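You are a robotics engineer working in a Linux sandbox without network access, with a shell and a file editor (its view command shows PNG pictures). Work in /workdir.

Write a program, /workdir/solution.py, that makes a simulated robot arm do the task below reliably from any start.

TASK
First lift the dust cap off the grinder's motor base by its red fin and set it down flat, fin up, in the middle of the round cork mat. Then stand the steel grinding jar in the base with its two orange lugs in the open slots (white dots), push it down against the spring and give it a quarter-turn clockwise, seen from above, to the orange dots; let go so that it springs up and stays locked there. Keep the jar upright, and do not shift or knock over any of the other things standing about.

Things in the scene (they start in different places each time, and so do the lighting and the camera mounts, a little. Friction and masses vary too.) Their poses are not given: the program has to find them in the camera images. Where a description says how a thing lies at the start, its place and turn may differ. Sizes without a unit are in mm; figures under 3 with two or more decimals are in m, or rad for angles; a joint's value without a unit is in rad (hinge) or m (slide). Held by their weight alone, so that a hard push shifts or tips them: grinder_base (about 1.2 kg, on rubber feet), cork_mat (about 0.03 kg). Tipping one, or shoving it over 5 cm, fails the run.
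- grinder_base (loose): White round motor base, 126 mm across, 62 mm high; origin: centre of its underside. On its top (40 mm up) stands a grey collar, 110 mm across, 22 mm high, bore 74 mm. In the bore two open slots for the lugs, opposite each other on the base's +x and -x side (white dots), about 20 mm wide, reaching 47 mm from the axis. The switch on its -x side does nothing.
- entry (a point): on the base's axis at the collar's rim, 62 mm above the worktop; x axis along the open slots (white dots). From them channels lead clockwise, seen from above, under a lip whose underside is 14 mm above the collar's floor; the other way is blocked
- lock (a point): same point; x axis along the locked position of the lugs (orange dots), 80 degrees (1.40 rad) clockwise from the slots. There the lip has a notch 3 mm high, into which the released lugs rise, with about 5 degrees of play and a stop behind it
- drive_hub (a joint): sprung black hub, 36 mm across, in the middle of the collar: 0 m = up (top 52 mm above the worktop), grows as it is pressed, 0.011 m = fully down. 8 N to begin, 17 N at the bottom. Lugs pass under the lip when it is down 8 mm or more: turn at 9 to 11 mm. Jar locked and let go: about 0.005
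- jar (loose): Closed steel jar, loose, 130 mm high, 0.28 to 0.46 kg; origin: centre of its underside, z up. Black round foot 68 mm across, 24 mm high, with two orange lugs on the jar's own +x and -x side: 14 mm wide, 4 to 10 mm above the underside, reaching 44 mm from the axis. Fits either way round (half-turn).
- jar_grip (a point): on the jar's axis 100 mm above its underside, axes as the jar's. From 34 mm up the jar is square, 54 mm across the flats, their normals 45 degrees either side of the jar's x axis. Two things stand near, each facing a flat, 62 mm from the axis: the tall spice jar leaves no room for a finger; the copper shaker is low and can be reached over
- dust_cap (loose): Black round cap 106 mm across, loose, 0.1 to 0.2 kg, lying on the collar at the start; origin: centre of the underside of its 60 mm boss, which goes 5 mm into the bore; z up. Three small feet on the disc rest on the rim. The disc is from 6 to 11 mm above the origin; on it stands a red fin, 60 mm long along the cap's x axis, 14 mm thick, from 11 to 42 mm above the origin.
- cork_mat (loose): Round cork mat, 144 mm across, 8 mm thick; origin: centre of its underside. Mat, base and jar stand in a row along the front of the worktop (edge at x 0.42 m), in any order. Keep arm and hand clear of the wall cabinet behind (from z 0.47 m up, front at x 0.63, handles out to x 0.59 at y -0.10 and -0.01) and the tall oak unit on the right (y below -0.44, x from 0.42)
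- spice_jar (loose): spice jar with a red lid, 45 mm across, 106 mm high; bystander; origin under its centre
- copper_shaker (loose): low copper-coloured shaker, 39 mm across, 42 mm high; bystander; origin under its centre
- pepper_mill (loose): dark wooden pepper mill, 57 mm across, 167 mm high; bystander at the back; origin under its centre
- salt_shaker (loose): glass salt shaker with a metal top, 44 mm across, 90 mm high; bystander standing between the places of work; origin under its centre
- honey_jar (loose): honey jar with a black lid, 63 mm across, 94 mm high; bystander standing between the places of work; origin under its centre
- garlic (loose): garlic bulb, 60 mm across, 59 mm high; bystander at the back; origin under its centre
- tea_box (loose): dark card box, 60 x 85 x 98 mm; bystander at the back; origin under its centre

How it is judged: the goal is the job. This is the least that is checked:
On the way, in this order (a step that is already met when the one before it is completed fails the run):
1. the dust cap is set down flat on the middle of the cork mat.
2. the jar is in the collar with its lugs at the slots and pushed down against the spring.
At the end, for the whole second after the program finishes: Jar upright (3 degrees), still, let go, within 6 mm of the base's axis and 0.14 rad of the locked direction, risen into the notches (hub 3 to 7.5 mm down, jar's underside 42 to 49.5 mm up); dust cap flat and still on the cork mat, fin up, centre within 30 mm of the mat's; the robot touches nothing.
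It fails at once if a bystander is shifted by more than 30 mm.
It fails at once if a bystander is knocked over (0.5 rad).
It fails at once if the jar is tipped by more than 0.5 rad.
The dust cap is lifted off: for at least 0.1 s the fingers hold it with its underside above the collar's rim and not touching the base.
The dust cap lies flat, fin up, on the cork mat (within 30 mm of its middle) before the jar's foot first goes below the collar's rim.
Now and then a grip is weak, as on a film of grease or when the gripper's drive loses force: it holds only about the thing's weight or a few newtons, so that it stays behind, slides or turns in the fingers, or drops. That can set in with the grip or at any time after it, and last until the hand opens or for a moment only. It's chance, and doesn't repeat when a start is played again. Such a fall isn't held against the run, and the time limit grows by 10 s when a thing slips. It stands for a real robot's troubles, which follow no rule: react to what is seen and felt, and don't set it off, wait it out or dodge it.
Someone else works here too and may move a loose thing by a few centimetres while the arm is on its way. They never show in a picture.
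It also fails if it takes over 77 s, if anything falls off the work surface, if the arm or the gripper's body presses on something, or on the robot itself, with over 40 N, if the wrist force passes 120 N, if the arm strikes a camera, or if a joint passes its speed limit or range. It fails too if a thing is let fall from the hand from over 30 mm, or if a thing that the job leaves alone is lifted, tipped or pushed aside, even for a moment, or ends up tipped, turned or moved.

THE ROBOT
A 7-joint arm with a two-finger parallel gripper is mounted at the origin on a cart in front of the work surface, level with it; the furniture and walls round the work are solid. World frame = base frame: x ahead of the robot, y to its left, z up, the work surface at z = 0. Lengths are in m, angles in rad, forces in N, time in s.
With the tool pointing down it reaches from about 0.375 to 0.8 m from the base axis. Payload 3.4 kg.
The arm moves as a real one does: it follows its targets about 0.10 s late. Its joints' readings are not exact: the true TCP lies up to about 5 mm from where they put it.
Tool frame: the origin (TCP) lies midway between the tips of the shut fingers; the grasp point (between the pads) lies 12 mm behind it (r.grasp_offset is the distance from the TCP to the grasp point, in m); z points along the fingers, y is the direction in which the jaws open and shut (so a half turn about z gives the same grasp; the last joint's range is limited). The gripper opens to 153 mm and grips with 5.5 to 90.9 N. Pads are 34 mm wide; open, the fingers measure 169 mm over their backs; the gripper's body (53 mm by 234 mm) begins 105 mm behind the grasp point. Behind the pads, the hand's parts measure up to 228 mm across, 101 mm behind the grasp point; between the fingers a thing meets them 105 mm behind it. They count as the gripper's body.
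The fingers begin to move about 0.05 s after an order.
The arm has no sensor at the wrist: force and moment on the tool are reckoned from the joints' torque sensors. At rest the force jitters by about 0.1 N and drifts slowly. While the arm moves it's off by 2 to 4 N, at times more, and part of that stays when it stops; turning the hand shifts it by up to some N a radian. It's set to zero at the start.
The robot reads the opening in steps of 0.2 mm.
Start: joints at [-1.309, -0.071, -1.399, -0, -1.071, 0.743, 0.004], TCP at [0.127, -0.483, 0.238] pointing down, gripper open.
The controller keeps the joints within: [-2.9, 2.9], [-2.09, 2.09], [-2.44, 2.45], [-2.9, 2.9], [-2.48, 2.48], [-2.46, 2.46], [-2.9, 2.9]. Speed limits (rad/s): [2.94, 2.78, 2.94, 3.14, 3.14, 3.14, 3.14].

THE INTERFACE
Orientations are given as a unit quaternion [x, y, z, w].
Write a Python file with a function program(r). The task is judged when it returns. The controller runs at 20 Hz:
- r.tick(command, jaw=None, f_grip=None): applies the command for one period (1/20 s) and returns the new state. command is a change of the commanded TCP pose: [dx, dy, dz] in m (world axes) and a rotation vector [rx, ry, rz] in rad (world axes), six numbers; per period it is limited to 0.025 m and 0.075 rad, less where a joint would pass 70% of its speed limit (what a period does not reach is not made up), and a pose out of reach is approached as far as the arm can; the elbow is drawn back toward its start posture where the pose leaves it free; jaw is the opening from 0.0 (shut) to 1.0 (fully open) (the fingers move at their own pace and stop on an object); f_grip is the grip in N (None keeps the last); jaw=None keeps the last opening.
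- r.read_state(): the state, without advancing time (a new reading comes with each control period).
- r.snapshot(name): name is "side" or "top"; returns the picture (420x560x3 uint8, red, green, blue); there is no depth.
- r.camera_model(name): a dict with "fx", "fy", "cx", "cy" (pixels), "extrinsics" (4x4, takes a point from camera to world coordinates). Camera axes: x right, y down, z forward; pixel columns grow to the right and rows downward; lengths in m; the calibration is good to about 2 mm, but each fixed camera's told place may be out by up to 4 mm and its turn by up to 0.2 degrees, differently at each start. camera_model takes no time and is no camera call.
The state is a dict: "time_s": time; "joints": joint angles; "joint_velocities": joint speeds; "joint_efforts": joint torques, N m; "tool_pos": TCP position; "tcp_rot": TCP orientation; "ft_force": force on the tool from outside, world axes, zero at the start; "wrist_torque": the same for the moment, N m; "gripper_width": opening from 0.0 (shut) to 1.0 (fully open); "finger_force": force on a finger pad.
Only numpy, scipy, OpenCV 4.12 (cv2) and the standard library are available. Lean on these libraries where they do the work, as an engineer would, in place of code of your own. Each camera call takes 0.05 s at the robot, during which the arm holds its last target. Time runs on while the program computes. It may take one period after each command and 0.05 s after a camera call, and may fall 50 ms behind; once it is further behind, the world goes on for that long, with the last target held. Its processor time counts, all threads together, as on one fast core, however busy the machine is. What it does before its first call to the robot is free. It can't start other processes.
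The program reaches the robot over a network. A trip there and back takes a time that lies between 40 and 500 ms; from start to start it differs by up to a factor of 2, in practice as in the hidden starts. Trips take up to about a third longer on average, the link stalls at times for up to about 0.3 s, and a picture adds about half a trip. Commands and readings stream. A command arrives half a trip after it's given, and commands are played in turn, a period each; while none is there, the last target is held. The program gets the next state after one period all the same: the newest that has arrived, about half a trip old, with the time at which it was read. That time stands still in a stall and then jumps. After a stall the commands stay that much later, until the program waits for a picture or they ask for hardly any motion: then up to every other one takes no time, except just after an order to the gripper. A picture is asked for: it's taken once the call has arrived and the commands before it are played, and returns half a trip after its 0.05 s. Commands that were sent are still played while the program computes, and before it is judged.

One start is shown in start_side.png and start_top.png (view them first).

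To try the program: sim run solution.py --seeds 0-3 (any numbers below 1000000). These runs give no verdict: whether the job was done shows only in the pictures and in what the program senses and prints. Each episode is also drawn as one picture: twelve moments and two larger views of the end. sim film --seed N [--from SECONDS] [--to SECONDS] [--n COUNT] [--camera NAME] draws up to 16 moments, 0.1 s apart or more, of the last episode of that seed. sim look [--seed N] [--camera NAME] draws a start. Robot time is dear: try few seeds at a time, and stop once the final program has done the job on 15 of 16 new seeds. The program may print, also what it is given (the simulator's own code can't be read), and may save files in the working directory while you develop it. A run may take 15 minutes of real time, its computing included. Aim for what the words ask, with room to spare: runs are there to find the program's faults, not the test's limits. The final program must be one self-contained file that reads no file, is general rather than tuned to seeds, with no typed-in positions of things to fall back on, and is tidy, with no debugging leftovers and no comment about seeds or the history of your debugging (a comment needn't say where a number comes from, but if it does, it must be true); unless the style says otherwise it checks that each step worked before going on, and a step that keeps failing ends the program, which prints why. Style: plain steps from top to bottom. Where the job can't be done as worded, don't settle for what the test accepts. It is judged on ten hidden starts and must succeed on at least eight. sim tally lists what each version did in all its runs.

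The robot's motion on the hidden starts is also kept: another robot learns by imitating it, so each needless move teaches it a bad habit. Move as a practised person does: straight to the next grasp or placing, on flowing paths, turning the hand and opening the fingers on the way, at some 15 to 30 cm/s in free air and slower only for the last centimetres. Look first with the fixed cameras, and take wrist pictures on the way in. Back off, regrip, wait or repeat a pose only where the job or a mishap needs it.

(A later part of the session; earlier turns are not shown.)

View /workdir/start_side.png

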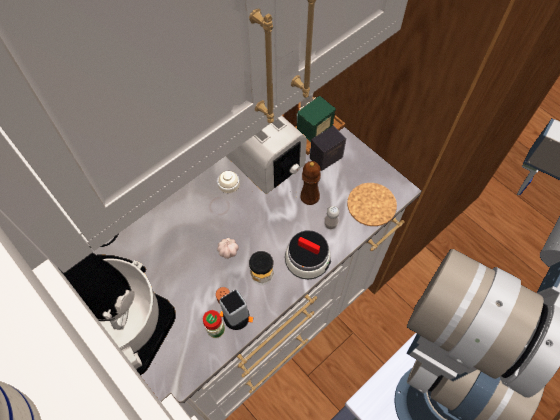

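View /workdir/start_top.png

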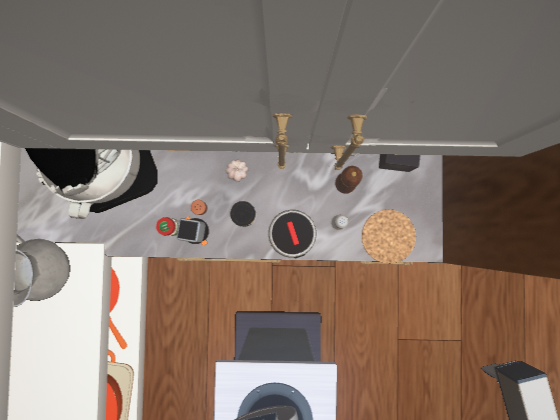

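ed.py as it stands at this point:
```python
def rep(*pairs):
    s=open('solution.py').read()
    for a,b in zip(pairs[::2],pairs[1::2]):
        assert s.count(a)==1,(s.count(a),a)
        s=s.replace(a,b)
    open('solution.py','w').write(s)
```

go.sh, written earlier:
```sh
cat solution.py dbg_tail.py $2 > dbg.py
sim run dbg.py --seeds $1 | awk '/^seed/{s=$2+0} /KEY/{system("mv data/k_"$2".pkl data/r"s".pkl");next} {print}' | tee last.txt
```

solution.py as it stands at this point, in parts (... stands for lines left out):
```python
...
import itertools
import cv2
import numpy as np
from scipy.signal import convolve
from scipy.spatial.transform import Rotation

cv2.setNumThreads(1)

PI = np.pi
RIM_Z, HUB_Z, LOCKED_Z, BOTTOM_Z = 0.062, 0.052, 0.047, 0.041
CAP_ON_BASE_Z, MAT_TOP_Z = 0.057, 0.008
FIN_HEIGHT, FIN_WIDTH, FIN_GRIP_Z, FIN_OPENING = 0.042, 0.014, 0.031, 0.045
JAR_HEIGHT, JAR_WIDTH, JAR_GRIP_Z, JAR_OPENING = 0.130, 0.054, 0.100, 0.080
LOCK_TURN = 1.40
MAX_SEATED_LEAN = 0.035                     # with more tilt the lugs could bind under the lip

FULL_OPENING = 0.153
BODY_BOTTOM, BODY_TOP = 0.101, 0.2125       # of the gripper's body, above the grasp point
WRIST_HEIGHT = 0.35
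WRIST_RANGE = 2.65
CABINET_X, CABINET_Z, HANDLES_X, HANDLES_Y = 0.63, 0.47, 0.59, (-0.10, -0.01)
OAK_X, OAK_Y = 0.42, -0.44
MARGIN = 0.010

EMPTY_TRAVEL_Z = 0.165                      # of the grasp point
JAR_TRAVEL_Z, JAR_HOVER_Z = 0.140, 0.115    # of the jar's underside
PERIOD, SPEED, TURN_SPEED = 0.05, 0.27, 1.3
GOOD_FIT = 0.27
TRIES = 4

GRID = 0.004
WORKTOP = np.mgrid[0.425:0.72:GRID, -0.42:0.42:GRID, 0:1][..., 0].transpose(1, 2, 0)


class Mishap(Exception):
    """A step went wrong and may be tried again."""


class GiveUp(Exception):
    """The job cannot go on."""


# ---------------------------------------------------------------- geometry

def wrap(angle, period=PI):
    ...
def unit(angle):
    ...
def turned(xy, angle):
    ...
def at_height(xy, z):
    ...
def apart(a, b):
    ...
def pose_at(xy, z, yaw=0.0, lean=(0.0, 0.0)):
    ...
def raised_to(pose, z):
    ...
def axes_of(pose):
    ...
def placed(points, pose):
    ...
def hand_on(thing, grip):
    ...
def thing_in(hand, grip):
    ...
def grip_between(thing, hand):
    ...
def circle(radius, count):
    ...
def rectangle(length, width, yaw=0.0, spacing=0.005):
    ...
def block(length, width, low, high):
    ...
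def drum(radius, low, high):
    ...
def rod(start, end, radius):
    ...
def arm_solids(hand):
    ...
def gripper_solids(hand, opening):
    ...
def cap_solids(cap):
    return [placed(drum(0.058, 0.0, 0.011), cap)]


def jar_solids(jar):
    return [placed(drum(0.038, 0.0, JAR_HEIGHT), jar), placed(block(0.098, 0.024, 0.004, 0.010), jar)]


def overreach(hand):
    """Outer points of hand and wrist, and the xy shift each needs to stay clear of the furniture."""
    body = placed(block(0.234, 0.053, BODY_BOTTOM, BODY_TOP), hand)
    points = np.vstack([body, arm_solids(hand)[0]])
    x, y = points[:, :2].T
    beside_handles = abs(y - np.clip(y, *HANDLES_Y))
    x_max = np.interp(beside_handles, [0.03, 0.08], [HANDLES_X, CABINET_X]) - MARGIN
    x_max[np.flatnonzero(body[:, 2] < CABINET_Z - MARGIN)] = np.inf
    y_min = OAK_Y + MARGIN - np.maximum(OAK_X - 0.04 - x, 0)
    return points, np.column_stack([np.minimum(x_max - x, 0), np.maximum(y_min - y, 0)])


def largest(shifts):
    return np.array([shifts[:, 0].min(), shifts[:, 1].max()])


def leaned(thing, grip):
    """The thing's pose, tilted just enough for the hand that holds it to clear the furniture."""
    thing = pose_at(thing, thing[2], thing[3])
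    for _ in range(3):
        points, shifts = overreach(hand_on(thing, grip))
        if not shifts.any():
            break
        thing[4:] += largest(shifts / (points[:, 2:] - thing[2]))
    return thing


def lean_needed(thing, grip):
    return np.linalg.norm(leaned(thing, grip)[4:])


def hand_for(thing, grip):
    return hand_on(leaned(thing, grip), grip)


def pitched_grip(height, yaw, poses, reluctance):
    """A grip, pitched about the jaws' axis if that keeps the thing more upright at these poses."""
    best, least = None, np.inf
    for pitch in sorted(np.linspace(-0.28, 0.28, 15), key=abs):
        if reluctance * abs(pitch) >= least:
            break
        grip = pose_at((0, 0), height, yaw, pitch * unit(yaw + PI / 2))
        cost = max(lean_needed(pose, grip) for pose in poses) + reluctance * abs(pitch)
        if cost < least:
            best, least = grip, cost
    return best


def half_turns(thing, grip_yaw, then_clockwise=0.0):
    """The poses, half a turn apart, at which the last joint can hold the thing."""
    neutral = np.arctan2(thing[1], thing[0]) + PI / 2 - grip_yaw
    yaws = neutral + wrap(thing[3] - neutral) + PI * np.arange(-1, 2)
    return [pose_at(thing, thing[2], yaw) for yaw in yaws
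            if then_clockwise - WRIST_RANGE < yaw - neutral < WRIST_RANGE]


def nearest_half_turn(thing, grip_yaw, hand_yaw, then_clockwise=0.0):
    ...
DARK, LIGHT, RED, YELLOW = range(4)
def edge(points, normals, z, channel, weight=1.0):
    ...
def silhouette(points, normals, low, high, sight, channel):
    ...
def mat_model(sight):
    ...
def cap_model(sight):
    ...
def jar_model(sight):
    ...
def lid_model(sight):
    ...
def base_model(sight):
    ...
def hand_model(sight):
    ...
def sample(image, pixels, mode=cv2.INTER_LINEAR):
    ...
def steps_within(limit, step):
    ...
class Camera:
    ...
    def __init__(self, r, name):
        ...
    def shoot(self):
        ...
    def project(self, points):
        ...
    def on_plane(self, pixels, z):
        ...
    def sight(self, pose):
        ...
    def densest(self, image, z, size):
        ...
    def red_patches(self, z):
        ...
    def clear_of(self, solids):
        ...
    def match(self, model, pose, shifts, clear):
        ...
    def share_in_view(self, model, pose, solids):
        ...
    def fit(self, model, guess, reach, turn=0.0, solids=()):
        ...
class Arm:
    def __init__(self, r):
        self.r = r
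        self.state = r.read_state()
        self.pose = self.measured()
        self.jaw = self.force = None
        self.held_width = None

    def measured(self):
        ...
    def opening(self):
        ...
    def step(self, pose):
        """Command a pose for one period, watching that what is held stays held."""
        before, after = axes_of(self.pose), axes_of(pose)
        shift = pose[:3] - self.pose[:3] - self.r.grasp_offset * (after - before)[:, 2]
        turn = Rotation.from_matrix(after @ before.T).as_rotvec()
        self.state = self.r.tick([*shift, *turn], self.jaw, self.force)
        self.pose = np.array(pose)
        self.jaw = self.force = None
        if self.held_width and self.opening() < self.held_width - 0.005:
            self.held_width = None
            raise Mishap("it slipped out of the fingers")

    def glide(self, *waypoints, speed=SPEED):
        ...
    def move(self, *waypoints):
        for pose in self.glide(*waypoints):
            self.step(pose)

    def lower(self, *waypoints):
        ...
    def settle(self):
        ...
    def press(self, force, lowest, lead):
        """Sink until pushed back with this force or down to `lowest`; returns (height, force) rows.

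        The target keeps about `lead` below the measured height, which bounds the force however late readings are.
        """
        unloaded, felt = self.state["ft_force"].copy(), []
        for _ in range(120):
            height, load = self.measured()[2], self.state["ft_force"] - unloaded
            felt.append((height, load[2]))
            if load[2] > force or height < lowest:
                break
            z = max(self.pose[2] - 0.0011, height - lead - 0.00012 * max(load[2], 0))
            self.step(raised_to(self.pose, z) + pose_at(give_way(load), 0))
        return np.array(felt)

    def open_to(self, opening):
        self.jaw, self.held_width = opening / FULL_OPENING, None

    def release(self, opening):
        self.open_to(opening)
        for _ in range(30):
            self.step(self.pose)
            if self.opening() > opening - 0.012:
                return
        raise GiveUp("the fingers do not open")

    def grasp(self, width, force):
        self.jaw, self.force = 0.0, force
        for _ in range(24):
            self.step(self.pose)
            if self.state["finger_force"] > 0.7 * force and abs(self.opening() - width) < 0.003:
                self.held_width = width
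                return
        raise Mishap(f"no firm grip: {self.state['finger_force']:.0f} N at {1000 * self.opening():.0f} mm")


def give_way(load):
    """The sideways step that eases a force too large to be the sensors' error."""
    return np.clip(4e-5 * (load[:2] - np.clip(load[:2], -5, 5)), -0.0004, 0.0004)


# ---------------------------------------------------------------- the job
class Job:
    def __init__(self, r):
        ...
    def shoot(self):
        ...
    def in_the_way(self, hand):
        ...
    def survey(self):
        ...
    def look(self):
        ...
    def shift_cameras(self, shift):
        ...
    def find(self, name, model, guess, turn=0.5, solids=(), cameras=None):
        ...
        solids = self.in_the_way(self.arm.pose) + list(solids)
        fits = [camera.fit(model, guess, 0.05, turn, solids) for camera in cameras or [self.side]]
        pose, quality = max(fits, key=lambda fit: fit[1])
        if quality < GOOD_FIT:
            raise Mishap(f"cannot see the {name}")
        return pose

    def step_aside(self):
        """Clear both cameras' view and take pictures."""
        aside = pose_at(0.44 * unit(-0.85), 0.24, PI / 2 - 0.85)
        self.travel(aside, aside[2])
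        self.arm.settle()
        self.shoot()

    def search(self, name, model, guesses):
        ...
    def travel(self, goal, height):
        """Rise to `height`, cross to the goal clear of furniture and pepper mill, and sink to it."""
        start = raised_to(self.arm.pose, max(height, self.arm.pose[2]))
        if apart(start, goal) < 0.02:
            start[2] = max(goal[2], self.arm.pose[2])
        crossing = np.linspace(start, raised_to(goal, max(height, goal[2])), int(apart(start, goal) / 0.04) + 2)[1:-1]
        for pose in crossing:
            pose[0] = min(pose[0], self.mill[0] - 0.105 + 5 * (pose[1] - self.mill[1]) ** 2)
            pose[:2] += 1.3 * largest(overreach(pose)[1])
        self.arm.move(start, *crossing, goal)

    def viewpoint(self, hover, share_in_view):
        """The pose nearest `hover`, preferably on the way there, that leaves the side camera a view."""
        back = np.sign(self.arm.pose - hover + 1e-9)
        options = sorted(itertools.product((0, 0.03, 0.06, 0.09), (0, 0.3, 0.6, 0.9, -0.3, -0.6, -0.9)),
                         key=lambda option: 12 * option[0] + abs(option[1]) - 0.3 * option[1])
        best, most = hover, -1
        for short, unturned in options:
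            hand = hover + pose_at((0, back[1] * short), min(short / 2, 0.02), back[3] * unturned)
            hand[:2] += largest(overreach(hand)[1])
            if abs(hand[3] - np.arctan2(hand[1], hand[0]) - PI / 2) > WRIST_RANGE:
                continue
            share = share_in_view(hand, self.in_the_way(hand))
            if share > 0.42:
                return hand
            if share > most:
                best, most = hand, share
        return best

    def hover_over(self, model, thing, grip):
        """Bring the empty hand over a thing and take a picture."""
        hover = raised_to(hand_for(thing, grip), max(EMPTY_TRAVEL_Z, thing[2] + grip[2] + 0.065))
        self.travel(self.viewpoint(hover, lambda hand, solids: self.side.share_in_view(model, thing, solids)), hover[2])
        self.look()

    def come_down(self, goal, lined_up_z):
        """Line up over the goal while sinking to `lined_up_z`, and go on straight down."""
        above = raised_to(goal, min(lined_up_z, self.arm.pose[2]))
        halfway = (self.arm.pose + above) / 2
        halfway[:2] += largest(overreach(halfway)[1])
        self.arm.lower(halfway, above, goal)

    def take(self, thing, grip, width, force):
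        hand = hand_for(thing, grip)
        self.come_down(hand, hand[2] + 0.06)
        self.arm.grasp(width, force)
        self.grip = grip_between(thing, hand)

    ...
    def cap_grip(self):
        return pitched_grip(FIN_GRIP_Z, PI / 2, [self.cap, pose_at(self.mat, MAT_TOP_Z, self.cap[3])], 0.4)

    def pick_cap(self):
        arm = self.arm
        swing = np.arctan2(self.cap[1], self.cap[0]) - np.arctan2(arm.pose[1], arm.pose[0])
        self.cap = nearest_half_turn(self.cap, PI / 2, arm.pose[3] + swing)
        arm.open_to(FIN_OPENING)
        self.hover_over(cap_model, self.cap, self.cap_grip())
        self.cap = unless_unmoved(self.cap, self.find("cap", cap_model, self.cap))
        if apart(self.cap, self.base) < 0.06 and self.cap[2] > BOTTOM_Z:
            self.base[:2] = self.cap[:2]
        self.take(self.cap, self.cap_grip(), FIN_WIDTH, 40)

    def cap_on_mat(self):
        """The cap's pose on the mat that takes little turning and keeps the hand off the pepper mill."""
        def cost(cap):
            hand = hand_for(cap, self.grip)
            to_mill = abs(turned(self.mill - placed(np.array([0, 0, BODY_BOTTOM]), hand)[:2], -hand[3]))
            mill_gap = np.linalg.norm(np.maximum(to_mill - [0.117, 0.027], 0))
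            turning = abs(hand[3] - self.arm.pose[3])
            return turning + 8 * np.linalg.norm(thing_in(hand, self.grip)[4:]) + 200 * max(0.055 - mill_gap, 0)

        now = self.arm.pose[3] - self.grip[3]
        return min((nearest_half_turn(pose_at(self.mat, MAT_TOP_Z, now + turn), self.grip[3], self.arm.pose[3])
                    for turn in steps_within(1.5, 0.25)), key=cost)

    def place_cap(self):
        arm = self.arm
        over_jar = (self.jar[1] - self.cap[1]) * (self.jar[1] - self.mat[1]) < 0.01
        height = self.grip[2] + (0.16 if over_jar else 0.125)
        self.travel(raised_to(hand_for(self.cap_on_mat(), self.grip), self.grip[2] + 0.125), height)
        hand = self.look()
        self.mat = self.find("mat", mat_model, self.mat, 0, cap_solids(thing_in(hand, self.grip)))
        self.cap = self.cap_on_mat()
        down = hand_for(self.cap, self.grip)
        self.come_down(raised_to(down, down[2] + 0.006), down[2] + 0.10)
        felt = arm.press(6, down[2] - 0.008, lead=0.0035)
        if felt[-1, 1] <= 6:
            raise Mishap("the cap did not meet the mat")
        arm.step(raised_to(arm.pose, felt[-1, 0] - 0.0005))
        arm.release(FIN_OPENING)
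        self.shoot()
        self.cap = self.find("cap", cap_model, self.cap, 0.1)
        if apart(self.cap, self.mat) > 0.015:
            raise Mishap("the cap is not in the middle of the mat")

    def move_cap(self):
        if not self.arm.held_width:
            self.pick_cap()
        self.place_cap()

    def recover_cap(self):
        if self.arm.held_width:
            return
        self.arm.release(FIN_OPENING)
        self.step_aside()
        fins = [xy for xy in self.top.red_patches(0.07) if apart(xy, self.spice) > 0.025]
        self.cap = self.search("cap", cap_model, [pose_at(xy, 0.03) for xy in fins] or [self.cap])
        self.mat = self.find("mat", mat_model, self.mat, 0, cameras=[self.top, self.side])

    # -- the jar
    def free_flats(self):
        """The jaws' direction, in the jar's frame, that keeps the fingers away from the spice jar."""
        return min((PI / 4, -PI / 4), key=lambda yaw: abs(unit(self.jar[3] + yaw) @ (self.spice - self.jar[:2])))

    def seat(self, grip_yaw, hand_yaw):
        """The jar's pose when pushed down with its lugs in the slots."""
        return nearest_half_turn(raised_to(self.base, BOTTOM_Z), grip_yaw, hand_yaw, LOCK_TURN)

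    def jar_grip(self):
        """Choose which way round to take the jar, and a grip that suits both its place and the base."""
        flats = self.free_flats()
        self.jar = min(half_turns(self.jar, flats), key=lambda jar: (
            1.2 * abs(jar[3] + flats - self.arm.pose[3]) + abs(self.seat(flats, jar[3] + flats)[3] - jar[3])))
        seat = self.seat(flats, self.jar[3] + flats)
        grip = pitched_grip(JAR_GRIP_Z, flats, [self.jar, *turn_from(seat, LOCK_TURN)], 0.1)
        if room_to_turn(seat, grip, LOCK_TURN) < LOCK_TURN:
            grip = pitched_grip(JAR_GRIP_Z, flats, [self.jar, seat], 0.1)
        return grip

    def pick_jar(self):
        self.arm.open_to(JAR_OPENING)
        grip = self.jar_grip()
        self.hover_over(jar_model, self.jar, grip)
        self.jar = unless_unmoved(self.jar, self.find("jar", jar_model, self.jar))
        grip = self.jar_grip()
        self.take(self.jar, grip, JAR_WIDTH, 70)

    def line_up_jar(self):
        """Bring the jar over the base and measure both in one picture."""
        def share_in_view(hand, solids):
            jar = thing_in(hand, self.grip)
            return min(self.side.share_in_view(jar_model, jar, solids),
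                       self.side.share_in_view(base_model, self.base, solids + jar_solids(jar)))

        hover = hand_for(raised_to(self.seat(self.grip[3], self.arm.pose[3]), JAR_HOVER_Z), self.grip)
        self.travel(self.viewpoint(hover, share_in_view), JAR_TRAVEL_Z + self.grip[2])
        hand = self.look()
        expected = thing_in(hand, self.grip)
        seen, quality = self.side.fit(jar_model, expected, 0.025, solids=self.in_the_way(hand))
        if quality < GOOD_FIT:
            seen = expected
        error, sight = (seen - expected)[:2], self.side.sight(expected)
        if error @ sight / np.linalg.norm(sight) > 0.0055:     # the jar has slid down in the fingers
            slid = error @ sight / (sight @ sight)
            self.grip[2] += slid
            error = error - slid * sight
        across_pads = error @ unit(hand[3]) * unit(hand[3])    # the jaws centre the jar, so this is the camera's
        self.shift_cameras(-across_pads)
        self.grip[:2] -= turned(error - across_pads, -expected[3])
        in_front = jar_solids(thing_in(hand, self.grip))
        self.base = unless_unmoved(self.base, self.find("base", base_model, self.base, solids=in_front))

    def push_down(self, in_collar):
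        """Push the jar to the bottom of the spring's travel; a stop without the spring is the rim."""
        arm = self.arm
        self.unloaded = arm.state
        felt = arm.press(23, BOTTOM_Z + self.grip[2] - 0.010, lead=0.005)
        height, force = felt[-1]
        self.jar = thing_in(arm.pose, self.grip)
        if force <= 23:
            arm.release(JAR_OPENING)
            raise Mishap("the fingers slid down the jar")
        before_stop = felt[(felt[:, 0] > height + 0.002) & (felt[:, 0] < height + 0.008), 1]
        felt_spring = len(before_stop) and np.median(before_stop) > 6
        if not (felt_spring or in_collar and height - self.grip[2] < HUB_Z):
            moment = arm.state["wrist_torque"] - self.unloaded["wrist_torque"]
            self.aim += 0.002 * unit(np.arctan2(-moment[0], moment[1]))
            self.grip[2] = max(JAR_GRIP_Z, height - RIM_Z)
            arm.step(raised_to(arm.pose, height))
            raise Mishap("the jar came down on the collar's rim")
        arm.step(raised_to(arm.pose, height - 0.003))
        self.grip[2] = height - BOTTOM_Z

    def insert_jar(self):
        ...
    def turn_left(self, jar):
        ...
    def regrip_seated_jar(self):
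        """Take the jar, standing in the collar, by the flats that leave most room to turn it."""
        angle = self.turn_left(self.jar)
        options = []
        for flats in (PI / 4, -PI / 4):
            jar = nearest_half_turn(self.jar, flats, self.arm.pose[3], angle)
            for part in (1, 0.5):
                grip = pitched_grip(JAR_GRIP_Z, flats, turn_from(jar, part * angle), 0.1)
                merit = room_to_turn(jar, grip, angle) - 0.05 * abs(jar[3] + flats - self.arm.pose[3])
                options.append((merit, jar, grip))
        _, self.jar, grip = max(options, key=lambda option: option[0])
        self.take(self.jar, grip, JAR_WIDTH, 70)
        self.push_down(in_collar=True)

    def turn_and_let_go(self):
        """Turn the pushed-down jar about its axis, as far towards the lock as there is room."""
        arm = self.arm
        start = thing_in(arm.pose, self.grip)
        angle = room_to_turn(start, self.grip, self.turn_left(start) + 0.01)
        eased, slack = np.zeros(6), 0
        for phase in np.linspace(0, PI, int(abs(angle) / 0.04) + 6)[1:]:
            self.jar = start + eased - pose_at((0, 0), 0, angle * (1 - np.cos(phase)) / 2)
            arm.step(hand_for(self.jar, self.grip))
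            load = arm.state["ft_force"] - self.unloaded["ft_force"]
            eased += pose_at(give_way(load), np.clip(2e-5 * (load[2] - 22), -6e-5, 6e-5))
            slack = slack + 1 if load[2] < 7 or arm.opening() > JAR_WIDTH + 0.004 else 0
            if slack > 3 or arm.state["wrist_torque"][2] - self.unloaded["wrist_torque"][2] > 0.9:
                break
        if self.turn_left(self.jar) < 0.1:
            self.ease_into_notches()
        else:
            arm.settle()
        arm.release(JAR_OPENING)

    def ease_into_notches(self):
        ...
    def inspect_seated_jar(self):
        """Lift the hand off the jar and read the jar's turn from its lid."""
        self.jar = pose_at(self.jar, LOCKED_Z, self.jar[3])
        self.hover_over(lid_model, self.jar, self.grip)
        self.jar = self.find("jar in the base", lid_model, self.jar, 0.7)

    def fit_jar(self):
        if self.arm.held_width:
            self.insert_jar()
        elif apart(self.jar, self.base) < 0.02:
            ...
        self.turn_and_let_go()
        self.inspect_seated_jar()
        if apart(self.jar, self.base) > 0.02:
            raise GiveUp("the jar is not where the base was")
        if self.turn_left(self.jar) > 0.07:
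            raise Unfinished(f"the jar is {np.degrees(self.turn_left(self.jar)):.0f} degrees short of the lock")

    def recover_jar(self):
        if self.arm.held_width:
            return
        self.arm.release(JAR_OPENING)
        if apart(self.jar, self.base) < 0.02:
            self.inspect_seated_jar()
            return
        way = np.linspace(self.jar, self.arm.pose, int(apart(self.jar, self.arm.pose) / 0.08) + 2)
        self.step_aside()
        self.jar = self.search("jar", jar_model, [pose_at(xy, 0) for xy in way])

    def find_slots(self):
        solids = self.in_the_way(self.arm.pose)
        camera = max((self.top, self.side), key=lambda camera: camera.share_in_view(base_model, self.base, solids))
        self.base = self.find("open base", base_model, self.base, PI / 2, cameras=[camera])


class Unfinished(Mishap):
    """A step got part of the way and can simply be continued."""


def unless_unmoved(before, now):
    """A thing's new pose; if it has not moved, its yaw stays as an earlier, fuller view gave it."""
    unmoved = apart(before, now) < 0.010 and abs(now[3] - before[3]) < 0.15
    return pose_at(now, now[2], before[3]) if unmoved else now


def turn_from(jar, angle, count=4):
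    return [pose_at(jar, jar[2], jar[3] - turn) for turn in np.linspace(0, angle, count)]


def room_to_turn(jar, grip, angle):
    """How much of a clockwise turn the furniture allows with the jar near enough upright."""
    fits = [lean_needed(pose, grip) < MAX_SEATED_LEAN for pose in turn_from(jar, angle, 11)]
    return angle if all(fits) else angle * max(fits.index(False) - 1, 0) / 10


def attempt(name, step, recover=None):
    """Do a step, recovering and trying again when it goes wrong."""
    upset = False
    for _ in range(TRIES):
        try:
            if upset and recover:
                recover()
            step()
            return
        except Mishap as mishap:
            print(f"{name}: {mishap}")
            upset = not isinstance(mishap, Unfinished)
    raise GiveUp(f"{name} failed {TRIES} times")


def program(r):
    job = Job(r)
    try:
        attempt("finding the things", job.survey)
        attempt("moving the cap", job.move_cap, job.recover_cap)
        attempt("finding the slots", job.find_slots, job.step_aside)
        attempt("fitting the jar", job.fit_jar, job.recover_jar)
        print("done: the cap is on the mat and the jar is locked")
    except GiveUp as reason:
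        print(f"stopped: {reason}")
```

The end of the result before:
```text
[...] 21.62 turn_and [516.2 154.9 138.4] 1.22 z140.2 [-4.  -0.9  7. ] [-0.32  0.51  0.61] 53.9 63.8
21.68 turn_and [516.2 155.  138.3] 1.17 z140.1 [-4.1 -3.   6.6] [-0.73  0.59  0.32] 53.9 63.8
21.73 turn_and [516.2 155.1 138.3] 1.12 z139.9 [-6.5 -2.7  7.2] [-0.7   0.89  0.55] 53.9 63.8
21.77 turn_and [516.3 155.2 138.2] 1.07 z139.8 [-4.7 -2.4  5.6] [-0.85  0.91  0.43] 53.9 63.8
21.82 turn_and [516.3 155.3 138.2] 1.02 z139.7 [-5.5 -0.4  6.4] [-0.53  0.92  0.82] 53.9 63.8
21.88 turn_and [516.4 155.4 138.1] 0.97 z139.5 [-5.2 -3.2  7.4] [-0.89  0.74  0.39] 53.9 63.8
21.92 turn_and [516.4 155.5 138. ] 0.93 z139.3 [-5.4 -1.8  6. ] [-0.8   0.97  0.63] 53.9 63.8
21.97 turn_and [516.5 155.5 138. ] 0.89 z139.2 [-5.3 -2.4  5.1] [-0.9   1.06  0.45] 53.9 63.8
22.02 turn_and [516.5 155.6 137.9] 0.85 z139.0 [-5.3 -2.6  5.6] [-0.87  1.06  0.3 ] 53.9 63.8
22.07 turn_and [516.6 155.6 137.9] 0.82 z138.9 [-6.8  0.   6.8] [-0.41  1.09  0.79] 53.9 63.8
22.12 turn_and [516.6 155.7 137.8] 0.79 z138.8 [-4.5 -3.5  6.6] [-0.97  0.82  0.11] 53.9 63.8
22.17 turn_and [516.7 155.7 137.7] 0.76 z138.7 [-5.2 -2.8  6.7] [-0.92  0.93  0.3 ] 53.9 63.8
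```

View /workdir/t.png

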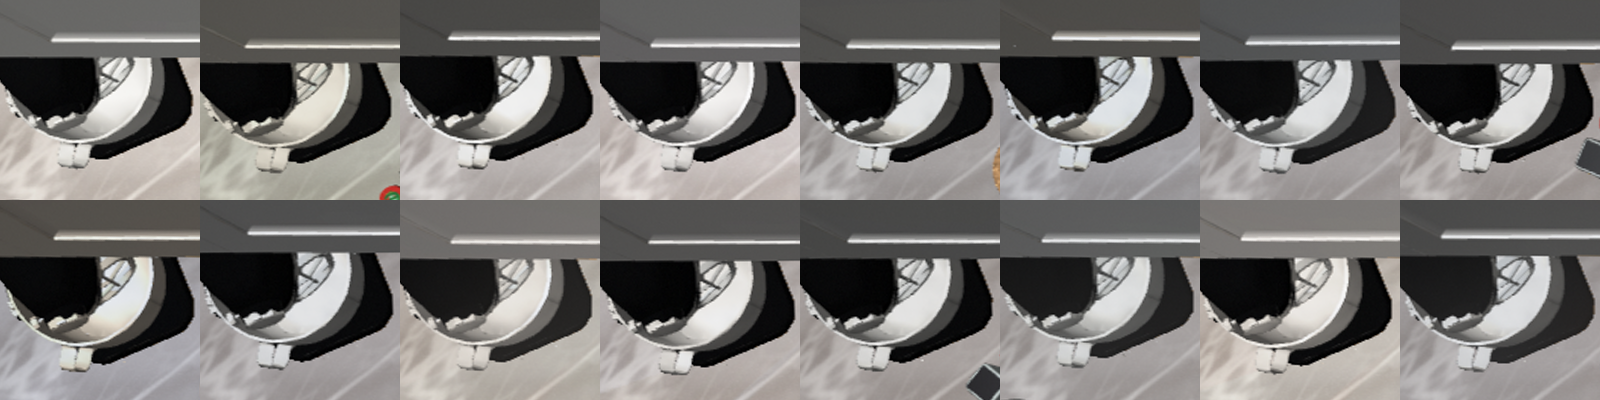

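```bash
cd /workdir; python3 - <<'E'
from ed import rep
s=open('solution.py').read()
def between(a,b): return s[s.index(a):s.index(b)]
rep("MARGIN = 0.010\n","""# The fixed stand mixer's bowl, handle and head as upright cylinders: x, y, radius, top.
MIXER = np.array([[0.665, 0.455, 0.113, 0.203], [0.535, 0.465, 0.028, 0.203], [0.600, 0.415, 0.036, 0.40],
                  [0.600, 0.450, 0.045, 0.40], [0.660, 0.440, 0.060, 0.40]])
AWAY_FROM_MIXER = np.array([-0.45, -0.893])
MARGIN = 0.010
""",
between("EMPTY_TRAVEL_Z =","PERIOD, SPEED"),"EMPTY_TRAVEL_Z, JAR_TRAVEL_Z = 0.165, 0.240     # of the grasp point\nCAP_HOVER_Z, JAR_HOVER_Z = 0.060, 0.115         # of their undersides\n",
"""JAR_HEIGHT, JAR_WIDTH, JAR_GRIP_Z, JAR_OPENING = 0.130, 0.054, 0.100, 0.080
""","""JAR_HEIGHT, JAR_WIDTH, JAR_OPENING = 0.130, 0.054, 0.080
JAR_GRIP_Z, HIGH_GRIP_Z, OVER_SPICE_GRIP_Z = 0.100, 0.114, 0.125
FIN_FORCE, JAR_FORCE = 40, 70
""",
'''class GiveUp(''','''class Slipped(Mishap):
    """The fingers lost their hold."""


class Unfinished(Mishap):
    """A step got part of the way and can simply be continued."""


class GiveUp(''',
'''class Unfinished(Mishap):
    """A step got part of the way and can simply be continued."""


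def unless''','def unless',
between("def overreach(","def leaned("),'''def overreach(hand):
    """Outer points of hand and wrist, and the xy shift each needs to stay clear of the furniture."""
    body = placed(np.vstack([block(0.234, width, BODY_BOTTOM, BODY_TOP) for width in (0.053, 0.018)]
                            + [block(0.18, 0.053, BODY_BOTTOM, BODY_TOP)]), hand)
    points = np.vstack([body, arm_solids(hand)[0]])
    x, y, z = points.T
    beside_handles = abs(y - np.clip(y, *HANDLES_Y))
    x_max = np.interp(beside_handles, [0.03, 0.08], [HANDLES_X, CABINET_X]) - MARGIN
    x_max[np.flatnonzero(body[:, 2] < CABINET_Z - MARGIN)] = np.inf
    y_min = OAK_Y + MARGIN - np.maximum(OAK_X - 0.04 - x, 0)
    offsets = points[:, None, :2] - MIXER[:, :2]
    along = offsets @ AWAY_FROM_MIXER
    inside = (MIXER[:, 2] + MARGIN) ** 2 - (offsets ** 2).sum(2)
    within = (inside > 0) & (z[:, None] < MIXER[:, 3] + MARGIN)
    way_out = np.where(within, np.sqrt(abs(inside + along ** 2)) - along, 0).max(1)
    shifts = np.column_stack([np.minimum(x_max - x, 0), np.maximum(y_min - y, 0)])
    return points, shifts + np.outer(way_out, AWAY_FROM_MIXER)


def largest(shifts):
    return shifts[abs(shifts).argmax(0), [0, 1]]


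''',
between("    for _ in range(3):\n        points, shifts","def lean_needed"),'''    for _ in range(5):
        points, shifts = overreach(hand_on(thing, grip))
        if abs(shifts).max() < 0.0005:
            break
        thing[4:] += np.clip(largest(shifts / (points[:, 2:] - thing[2])), -0.05, 0.05)
    return thing


''',
between("def pitched_grip(","def half_turns("),'''def best_grip(holds, reluctance):
    """The grip that keeps the thing most upright, pitched about the jaws' axis where that helps.

    Each hold is: height, jaws' yaw, greatest pitch, the thing's poses, and a penalty.
    """
    options = [(penalty + reluctance * abs(pitch), pose_at((0, 0), height, yaw, pitch * unit(yaw + PI / 2)), poses)
               for height, yaw, max_pitch, poses, penalty in holds for pitch in steps_within(max_pitch, 0.05)]
    best, least = None, np.inf
    for penalty, grip, poses in sorted(options, key=lambda option: option[0]):
        cost = penalty
        for pose in poses:
            if cost < least:
                cost = max(cost, penalty + lean_needed(pose, grip))
        if cost < least:
            best, least = grip, cost
    return best


def turn_from(jar, angle, count=5):
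    return [pose_at(jar, jar[2], jar[3] - turn) for turn in np.linspace(0, angle, count)]


def room_to_turn(jar, grip, angle):
    """How much of a clockwise turn the furniture allows with the jar near enough upright."""
    for tenths, pose in enumerate(turn_from(jar, angle, 11)):
        if lean_needed(pose, grip) > MAX_SEATED_LEAN:
            return angle * max(tenths - 1, 0) / 10
    return angle


''',
between("def turn_from(","def attempt("),"",
"pitched_grip(FIN_GRIP_Z, PI / 2, [self.cap, pose_at(self.mat, MAT_TOP_Z, self.cap[3])], 0.4)",
"best_grip([(FIN_GRIP_Z, PI / 2, 0.15, [self.cap, pose_at(self.mat, MAT_TOP_Z, self.cap[3])], 0)], 0.4)",
between("    def jar_grip(","    def line_up_jar("),'''    def jar_grip(self):
        """Choose a grip that suits both the jar's place and the base, and which way round to take it."""
        def plan(flats):
            jars = [(jar, self.seat(flats, jar[3] + flats)) for jar in half_turns(self.jar, flats)]
            return min(jars, key=lambda poses: (1.2 * abs(poses[0][3] + flats - self.arm.pose[3])
                                                + abs(poses[1][3] - poses[0][3])))

        free = self.free_flats()
        plans = {flats: plan(flats) for flats in (free, -free)}
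        holds = ((JAR_GRIP_Z, free, 0.3, 0), (HIGH_GRIP_Z, free, 0.3, 0.01), (OVER_SPICE_GRIP_Z, -free, 0.1, 0.04))
        for angle in (LOCK_TURN, 0):
            grip = best_grip([(height, flats, pitch, [plans[flats][0], *turn_from(plans[flats][1], angle)], penalty)
                              for height, flats, pitch, penalty in holds], 0.15)
            self.jar, seat = plans[grip[3]]
            if room_to_turn(seat, grip, angle) == angle:
                return grip

    def pick_jar(self):
        self.arm.open_to(JAR_OPENING)
        grip = self.jar_grip()
        self.hover_over(jar_model, self.jar, JAR_HEIGHT, grip)
        expected, self.jar = self.jar, unless_unmoved(self.jar, self.find("jar", jar_model, self.jar))
        if apart(expected, self.jar) > 0.010 or expected[3] != self.jar[3]:
            grip = self.jar_grip()
        self.take(self.jar, JAR_HEIGHT, grip, JAR_WIDTH, JAR_FORCE)
        if grip[2] > JAR_GRIP_Z:                               # it hangs too low to round the corner
            self.arm.move(raised_to(self.arm.pose, JAR_TRAVEL_Z))

''',
"JAR_TRAVEL_Z + self.grip[2])","JAR_TRAVEL_Z)",
"grip = pitched_grip(JAR_GRIP_Z, flats, turn_from(jar, part * angle), 0.1)","grip = best_grip([(JAR_GRIP_Z, flats, 0.3, turn_from(jar, part * angle), 0)], 0.1)",
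"self.take(self.jar, grip, JAR_WIDTH, 70)\n        self.push","self.take(self.jar, JAR_HEIGHT, grip, JAR_WIDTH, JAR_FORCE)\n        self.push",
"self.hover_over(lid_model, self.jar, self.grip)","self.hover_over(lid_model, self.jar, JAR_HEIGHT, self.grip)",
"self.hover_over(cap_model, self.cap, self","self.hover_over(cap_model, self.cap, FIN_HEIGHT, self",
"self.take(self.cap, self.cap_grip(), FIN_WIDTH, 40)","self.take(self.cap, FIN_HEIGHT, self.cap_grip(), FIN_WIDTH, FIN_FORCE)",
between("    def hover_over(","    def come_down("),'''    def hover_over(self, model, thing, height, grip):
        """Bring the empty hand over a thing and take a picture."""
        hover = raised_to(hand_for(thing, grip), max(thing[2] + height + 0.035, 0.135))
        hand = self.viewpoint(hover, lambda hand, solids: self.side.share_in_view(model, thing, solids))
        self.travel(hand, max(EMPTY_TRAVEL_Z, hover[2]))
        self.look()

''',
"min(short / 2, 0.02)","min(short / 2, 0.03, max(JAR_TRAVEL_Z - hover[2], 0))",
"def take(self, thing, grip, width, force):","def take(self, thing, height, grip, width, force):",
"self.come_down(hand, hand[2] + 0.06)","self.come_down(hand, thing[2] + height + 0.03)",
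between("    def place_cap(","    def move_cap("),'''    def set_cap_down(self):
        """Lower the cap until it is felt to stand, let go, and see where cap and mat are."""
        arm = self.arm
        self.cap = self.cap_on_mat()
        down = hand_for(self.cap, self.grip)
        self.come_down(raised_to(down, down[2] + 0.006), down[2] + 0.045)
        height, force = arm.press(6, MAT_TOP_Z + FIN_GRIP_Z - 0.010, lead=0.0035)[-1]
        arm.step(raised_to(arm.pose, height - 0.0005))
        arm.release(FIN_OPENING)
        self.shoot()
        self.cap = self.find("cap", cap_model, self.cap, 0.1)
        self.mat = self.find("mat", mat_model, self.mat, 0, cap_solids(self.cap))

    def place_cap(self):
        over_jar = (self.jar[1] - self.cap[1]) * (self.jar[1] - self.mat[1]) < 0.01
        hover = hand_for(self.cap_on_mat(), self.grip) + pose_at((0, 0), CAP_HOVER_Z - MAT_TOP_Z)
        self.travel(hover, self.grip[2] + (0.16 if over_jar else 0.13))
        hand = self.look()
        self.check_hold(cap_model, hand)
        self.mat = self.find("mat", mat_model, self.mat, 0, cap_solids(thing_in(hand, self.grip)))
        self.set_cap_down()
        if apart(self.cap, self.mat) > 0.015:
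            raise Unfinished("the cap is not in the middle of the mat")

'''.replace("height, force = arm.press(6, MAT_TOP_Z + FIN_GRIP_Z - 0.010, lead=0.0035)[-1]","height = arm.press(6, MAT_TOP_Z + FIN_GRIP_Z - 0.010, lead=0.0035)[-1, 0]"),
between("        expected = thing_in(hand, self.grip)\n        seen","        in_front ="),"        self.check_hold(jar_model, hand)\n",
"    def step_aside(self):",'''    def check_hold(self, model, hand):
        """Correct the grip by where the thing in the fingers is seen."""
        expected = thing_in(hand, self.grip)
        seen, quality = self.side.fit(model, expected, 0.025, solids=self.in_the_way(hand))
        if quality < GOOD_FIT:
            return
        error, sight = (seen - expected)[:2], self.side.sight(expected)
        if error @ sight / np.linalg.norm(sight) > 0.0055:     # it has slid down in the fingers
            slid = error @ sight / (sight @ sight)
            self.grip[2] += slid
            error = error - slid * sight
        across_pads = error @ unit(hand[3]) * unit(hand[3])    # the jaws centre it, so this is the camera's
        self.shift_cameras(-across_pads)
        self.grip[:2] -= turned(error - across_pads, -expected[3])

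    def step_aside(self):''',
between("        start = raised_to(self.arm.pose, max(height","    def viewpoint("),'''        now = self.arm.pose
        if apart(now, goal) < 0.035:
            height = goal[2]
        start, end = raised_to(now, max(height, now[2])), raised_to(goal, max(height, goal[2]))
        crossing = np.linspace(start, end, int(apart(start, end) / 0.04) + 2)[1:-1]
        for pose in crossing:
            pose[0] = min(pose[0], self.mill[0] - 0.105 + 5 * (pose[1] - self.mill[1]) ** 2)
            pose[:2] += 1.3 * largest(overreach(pose)[1])
        self.arm.move(start, *crossing, raised_to(goal, max(goal[2], end[2] - 0.03)), goal)

''',
'''    def recover_cap(self):
        if self.arm.held_width:
            return
        self.arm.release(FIN_OPENING)
''','''    def recover_cap(self, mishap):
        if self.arm.held_width:
            return
        self.arm.release(FIN_OPENING)
        if isinstance(mishap, Slipped) and apart(self.arm.pose, self.cap) < 0.04:
            return
''',
"def recover_jar(self):","def recover_jar(self, mishap):",
"""            return
        way =""","""            return
        if isinstance(mishap, Slipped) and apart(self.arm.pose, self.jar) < 0.04:
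            return
        way =""",
"job.find_slots, job.step_aside)","job.find_slots, lambda mishap: job.step_aside())",
between("    upset = False","    raise GiveUp(f\"{name} failed"),'''    last = None
    for _ in range(TRIES):
        try:
            if last and recover and not isinstance(last, Unfinished):
                recover(last)
            step()
            return
        except Mishap as mishap:
            print(f"{name}: {mishap}")
            last = mishap
''',
"TRIES = 4","TRIES = 5",
'''            raise Mishap("it slipped out of the fingers")
''','''            raise Slipped("it slipped out of the fingers")
''',
'''        for pose in self.glide(*waypoints):
            self.step(pose)
''','''        """Move through free air; a thing just being lifted is put back if the grip slackens."""
        for pose in self.glide(*waypoints):
            self.step(pose)
            if self.taken_at is not None and apart(pose, self.taken_at) > 0.003:
                self.taken_at = None
            if self.taken_at is not None and not self.firm():
                self.lower(raised_to(self.taken_at, min(self.pose[2], self.taken_at[2] + 0.03)))
                self.press(6, self.taken_at[2] + 0.001, lead=0.005)
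                self.held_width = None
                raise Slipped("the grip slackened")
''',
"        self.held_width = None\n\n    def measured","        self.held_width = self.held_force = self.taken_at = None\n\n    def measured",
"self.jaw, self.held_width = opening / FULL_OPENING, None","self.jaw, self.held_width, self.taken_at = opening / FULL_OPENING, None, None",
between("    def grasp(","def give_way("),'''    def firm(self):
        return self.state["finger_force"] > 0.93 * self.held_force

    def grasp(self, width, force):
        self.jaw, self.force, self.held_force = 0.0, force, force
        shut_since = np.inf
        for _ in range(30):
            self.step(self.pose)
            if self.firm() and abs(self.opening() - width) < 0.003:
                self.held_width, self.taken_at = width, self.pose
                return
            if self.opening() < width + 0.003:
                shut_since = min(shut_since, self.state["time_s"])
            if self.state["time_s"] > shut_since + 0.25:
                break
        problem = Slipped if abs(self.opening() - width) < 0.003 else Mishap
        raise problem(f"no firm grip: {self.state['finger_force']:.0f} N at {1000 * self.opening():.0f} mm")


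''',
"z = max(self.pose[2] - 0.0011, height - lead - 0.00012 * max(load[2], 0))","z = np.clip(height - lead - 0.00012 * max(load[2], 0), self.pose[2] - 0.0011, self.pose[2])",
"        self.unloaded = arm.state\n","        self.unloaded, arm.taken_at = arm.state, None\n",
'[2] > 0.9:','[2] > 1.5:',
"            self.grip[2] = max(JAR_GRIP_Z, height - RIM_Z)","            self.grip[2] = height - RIM_Z + 0.001",
'''        self.jar = self.find("jar in the base", lid_model, self.jar, 0.7)
''','''        self.jar = self.find("jar in the base", lid_model, self.jar, 0.7)
        solids = self.in_the_way(self.arm.pose) + jar_solids(self.jar)[:1]
        as_before, anew = (self.side.fit(base_model, self.base, 0.015, turn, solids) for turn in (0, 0.8))
        if anew[1] > as_before[1] + 0.08:                      # the base has been turned along with the jar
            self.base = anew[0]
''',
"read the jar's turn from its lid.","see how jar and base are turned.")
E
sed -i 's/PROBE=True/PROBE=False/' dbg_tail.py
for s in 7 12 15; do bash go.sh $s-$s | grep -v -e ' hand ' -e drawn; done
```

```text
seed 7: ran (24.72 s, 0.47 s of it while the program computed)
  peaks (forces smoothed over 0.04 s; joint_speed as a share of its limit): {'wrist_N': 51.42, 'joint_speed': 0.36}
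  printed:
        3.65 side cap [ 0.489 -0.024  0.057  1.225] d [-1.9  1.3  0.9] q0.50 v0.43
    0.53 4.69 pick_cap [ 0.489 -0.024  0.088  2.781  0.     0.   ]
        7.02 side cap [ 0.505 -0.305  0.062  1.21 ] d [-0.8  1.1  0. ] q0.42 v0.43
        7.02 side mat [ 0.506 -0.305  0.     0.   ] d [1.7 0.2 0. ] q0.43 v0.60
        9.18 side cap [ 0.508 -0.307  0.008  1.195] d [ 1.9 -2.  -0.9] q0.40 v0.43
        9.18 side mat [ 0.505 -0.305  0.     0.   ] d [-0.8  0.5  0. ] q0.41 v0.60
    4.69 9.18 place_cap [ 0.506 -0.306  0.039  2.781  0.     0.009]
        9.27 top base [ 0.492 -0.024  0.     0.52 ] d [ 2.5  0.8 29.8] q0.60 v1.00
        12.86 side jar [0.54  0.295 0.    1.944] d [ 3.5 -1.9 -0.6] q0.61 v0.52
    9.27 14.89 pick_jar [ 0.54   0.295  0.24   2.739 -0.026 -0.046]
        16.91 side jar [ 0.492 -0.017  0.115  0.52 ] d [0.8 5.8 0. ] q0.55 v0.75
        16.91 side base [ 0.489 -0.027  0.     0.52 ] d [-3.3 -3.7  0. ] q0.67 v0.80
    14.89 16.91 line_up_jar [ 0.492 -0.023  0.24   1.305 -0.051  0.014]
    17.82 19.51 push_down [ 0.489 -0.027  0.163  1.305 -0.051  0.014] F [-5.6 -3.2  0.  -0.1] [ 1.8  2.1 45.4  0.2]
    19.51 22.21 turn_and_let_go [ 0.488 -0.028  0.17  -0.105  0.006  0.052] F [ -4.   -2.7 -40.6  -0.1] [8.6 4.3 9.7 0.5]
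        23.34 side lid [ 0.49  -0.025  0.047 -0.88 ] d [2.2 2.2 0.6] q0.56 v0.56
        23.34 side base [ 0.489 -0.024  0.     0.52 ] d [0.2 3.3 0. ] q0.67 v0.57
        23.40 side base [ 0.489 -0.024  0.     0.52 ] d [0.2 3.3 0. ] q0.67 v0.57
    22.21 23.40 inspect_seated_jar [ 0.488 -0.028  0.212 -0.105  0.006  0.052]
    done: the cap is on the mat and the jar is locked
    left -0.0 deg, off 2.9 mm
1 run
seed 12: ran (23.6 s, 0.58 s of it while the program computed)
  peaks (forces smoothed over 0.04 s; joint_speed as a share of its limit): {'wrist_N': 47.95, 'joint_speed': 0.38}
  printed:
        3.57 side cap [ 0.493 -0.047  0.057 -0.655] d [-1.4  0.6  0. ] q0.64 v0.88
    0.47 4.62 pick_cap [ 0.493 -0.047  0.088  0.916  0.     0.   ]
        6.75 side cap [ 0.509 -0.288  0.062 -0.655] d [-0.8  3.1  0. ] q0.58 v0.57
        6.75 side mat [ 0.508 -0.291  0.     0.   ] d [-0.5 -1.2  0. ] q0.46 v0.66
        8.70 side cap [ 0.51  -0.293  0.008 -0.615] d [ 1.9 -1.7  2.3] q0.59 v0.60
        8.70 side mat [ 0.508 -0.291  0.     0.   ] d [0.2 0.6 0. ] q0.45 v0.72
    4.62 8.70 place_cap [ 0.51  -0.293  0.039  0.916  0.     0.   ]
        8.82 top base [ 0.493 -0.047  0.    -0.615] d [  0.    0.  -35.2] q0.57 v1.00
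        12.20 side jar [0.496 0.303 0.    1.677] d [ 0.8 -5.6  0. ] q0.62 v0.54
    8.82 14.04 pick_jar [0.496 0.303 0.24  2.462 0.    0.   ]
        16.13 side jar [ 0.491 -0.048  0.115  2.527] d [-1.9 -1.1  0. ] q0.55 v0.69
        16.20 side base [ 0.494 -0.045  0.    -0.615] d [0.6 1.7 0. ] q0.70 v0.83
    14.04 16.20 line_up_jar [ 0.493 -0.047  0.24   3.312  0.     0.   ]
    17.00 18.59 push_down [ 0.494 -0.045  0.163  3.312  0.     0.   ] F [-8.6 -2.9 -0.1 -0.5] [ 1.7  2.  48.2  0.4]
    18.59 21.19 turn_and_let_go [ 0.494 -0.045  0.17   1.902  0.     0.   ] F [ -0.4  -4.8 -44.1  -0.1] [9.4 5.  7.7 0.8]
        22.27 side lid [ 0.494 -0.043  0.047  1.137] d [1.1 2.8 1.1] q0.60 v0.60
        22.27 side base [ 0.492 -0.046  0.    -0.615] d [-1.5 -0.3  0. ] q0.70 v0.60
        22.27 side base [ 0.492 -0.046  0.    -0.615] d [-1.5 -0.3  0. ] q0.70 v0.60
    21.19 22.27 inspect_seated_jar [ 0.494 -0.015  0.227  1.902  0.     0.   ]
    done: the cap is on the mat and the jar is locked
    left 0.6 deg, off 2.7 mm
1 run
seed 15: ran (20.25 s, 0.56 s of it while the program computed)
  peaks (forces smoothed over 0.04 s; joint_speed as a share of its limit): {'wrist_N': 16.08, 'joint_speed': 0.22}
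  printed:
        3.26 side cap [ 0.551 -0.347  0.057 -0.34 ] d [-0.6 -5.2  1.1] q0.53 v0.77
    0.58 4.81 pick_cap [ 0.551 -0.34   0.087  1.211  0.     0.249]
    moving the cap: no firm grip: 37 N at 17 mm
        6.11 side cap [ 0.549 -0.345  0.057 -0.345] d [-1.9  2.3  0.9] q0.55 v0.73
    5.06 7.62 pick_cap [ 0.549 -0.338  0.087  1.211  0.     0.234]
    moving the cap: no firm grip: 37 N at 17 mm
        9.11 side cap [ 0.551 -0.345  0.057 -0.35 ] d [ 1.4 -0.3  0.6] q0.54 v0.74
    7.97 10.56 pick_cap [ 0.551 -0.338  0.087  1.211  0.     0.236]
    moving the cap: no firm grip: 37 N at 17 mm
        12.12 side cap [ 0.552 -0.345  0.057 -0.325] d [1.2 0.5 2. ] q0.53 v0.74
    10.94 13.44 pick_cap [ 0.552 -0.338  0.087  1.211  0.     0.233]
    13.44 15.09 place_cap [ 0.552 -0.338  0.09   1.211  0.     0.233]
    moving the cap: the grip slackened
        16.47 side cap [ 0.552 -0.346  0.057 -0.305] d [ 0.2 -0.8  3.2] q0.54 v0.74
    15.39 17.76 pick_cap [ 0.552 -0.338  0.087  1.211  0.     0.238]
    17.76 18.87 place_cap [ 0.552 -0.338  0.09   1.211  0.     0.238]
    moving the cap: the grip slackened
    stopped: moving the cap failed 5 times
    left 10.0 deg, off 285.0 mm
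1 run
```

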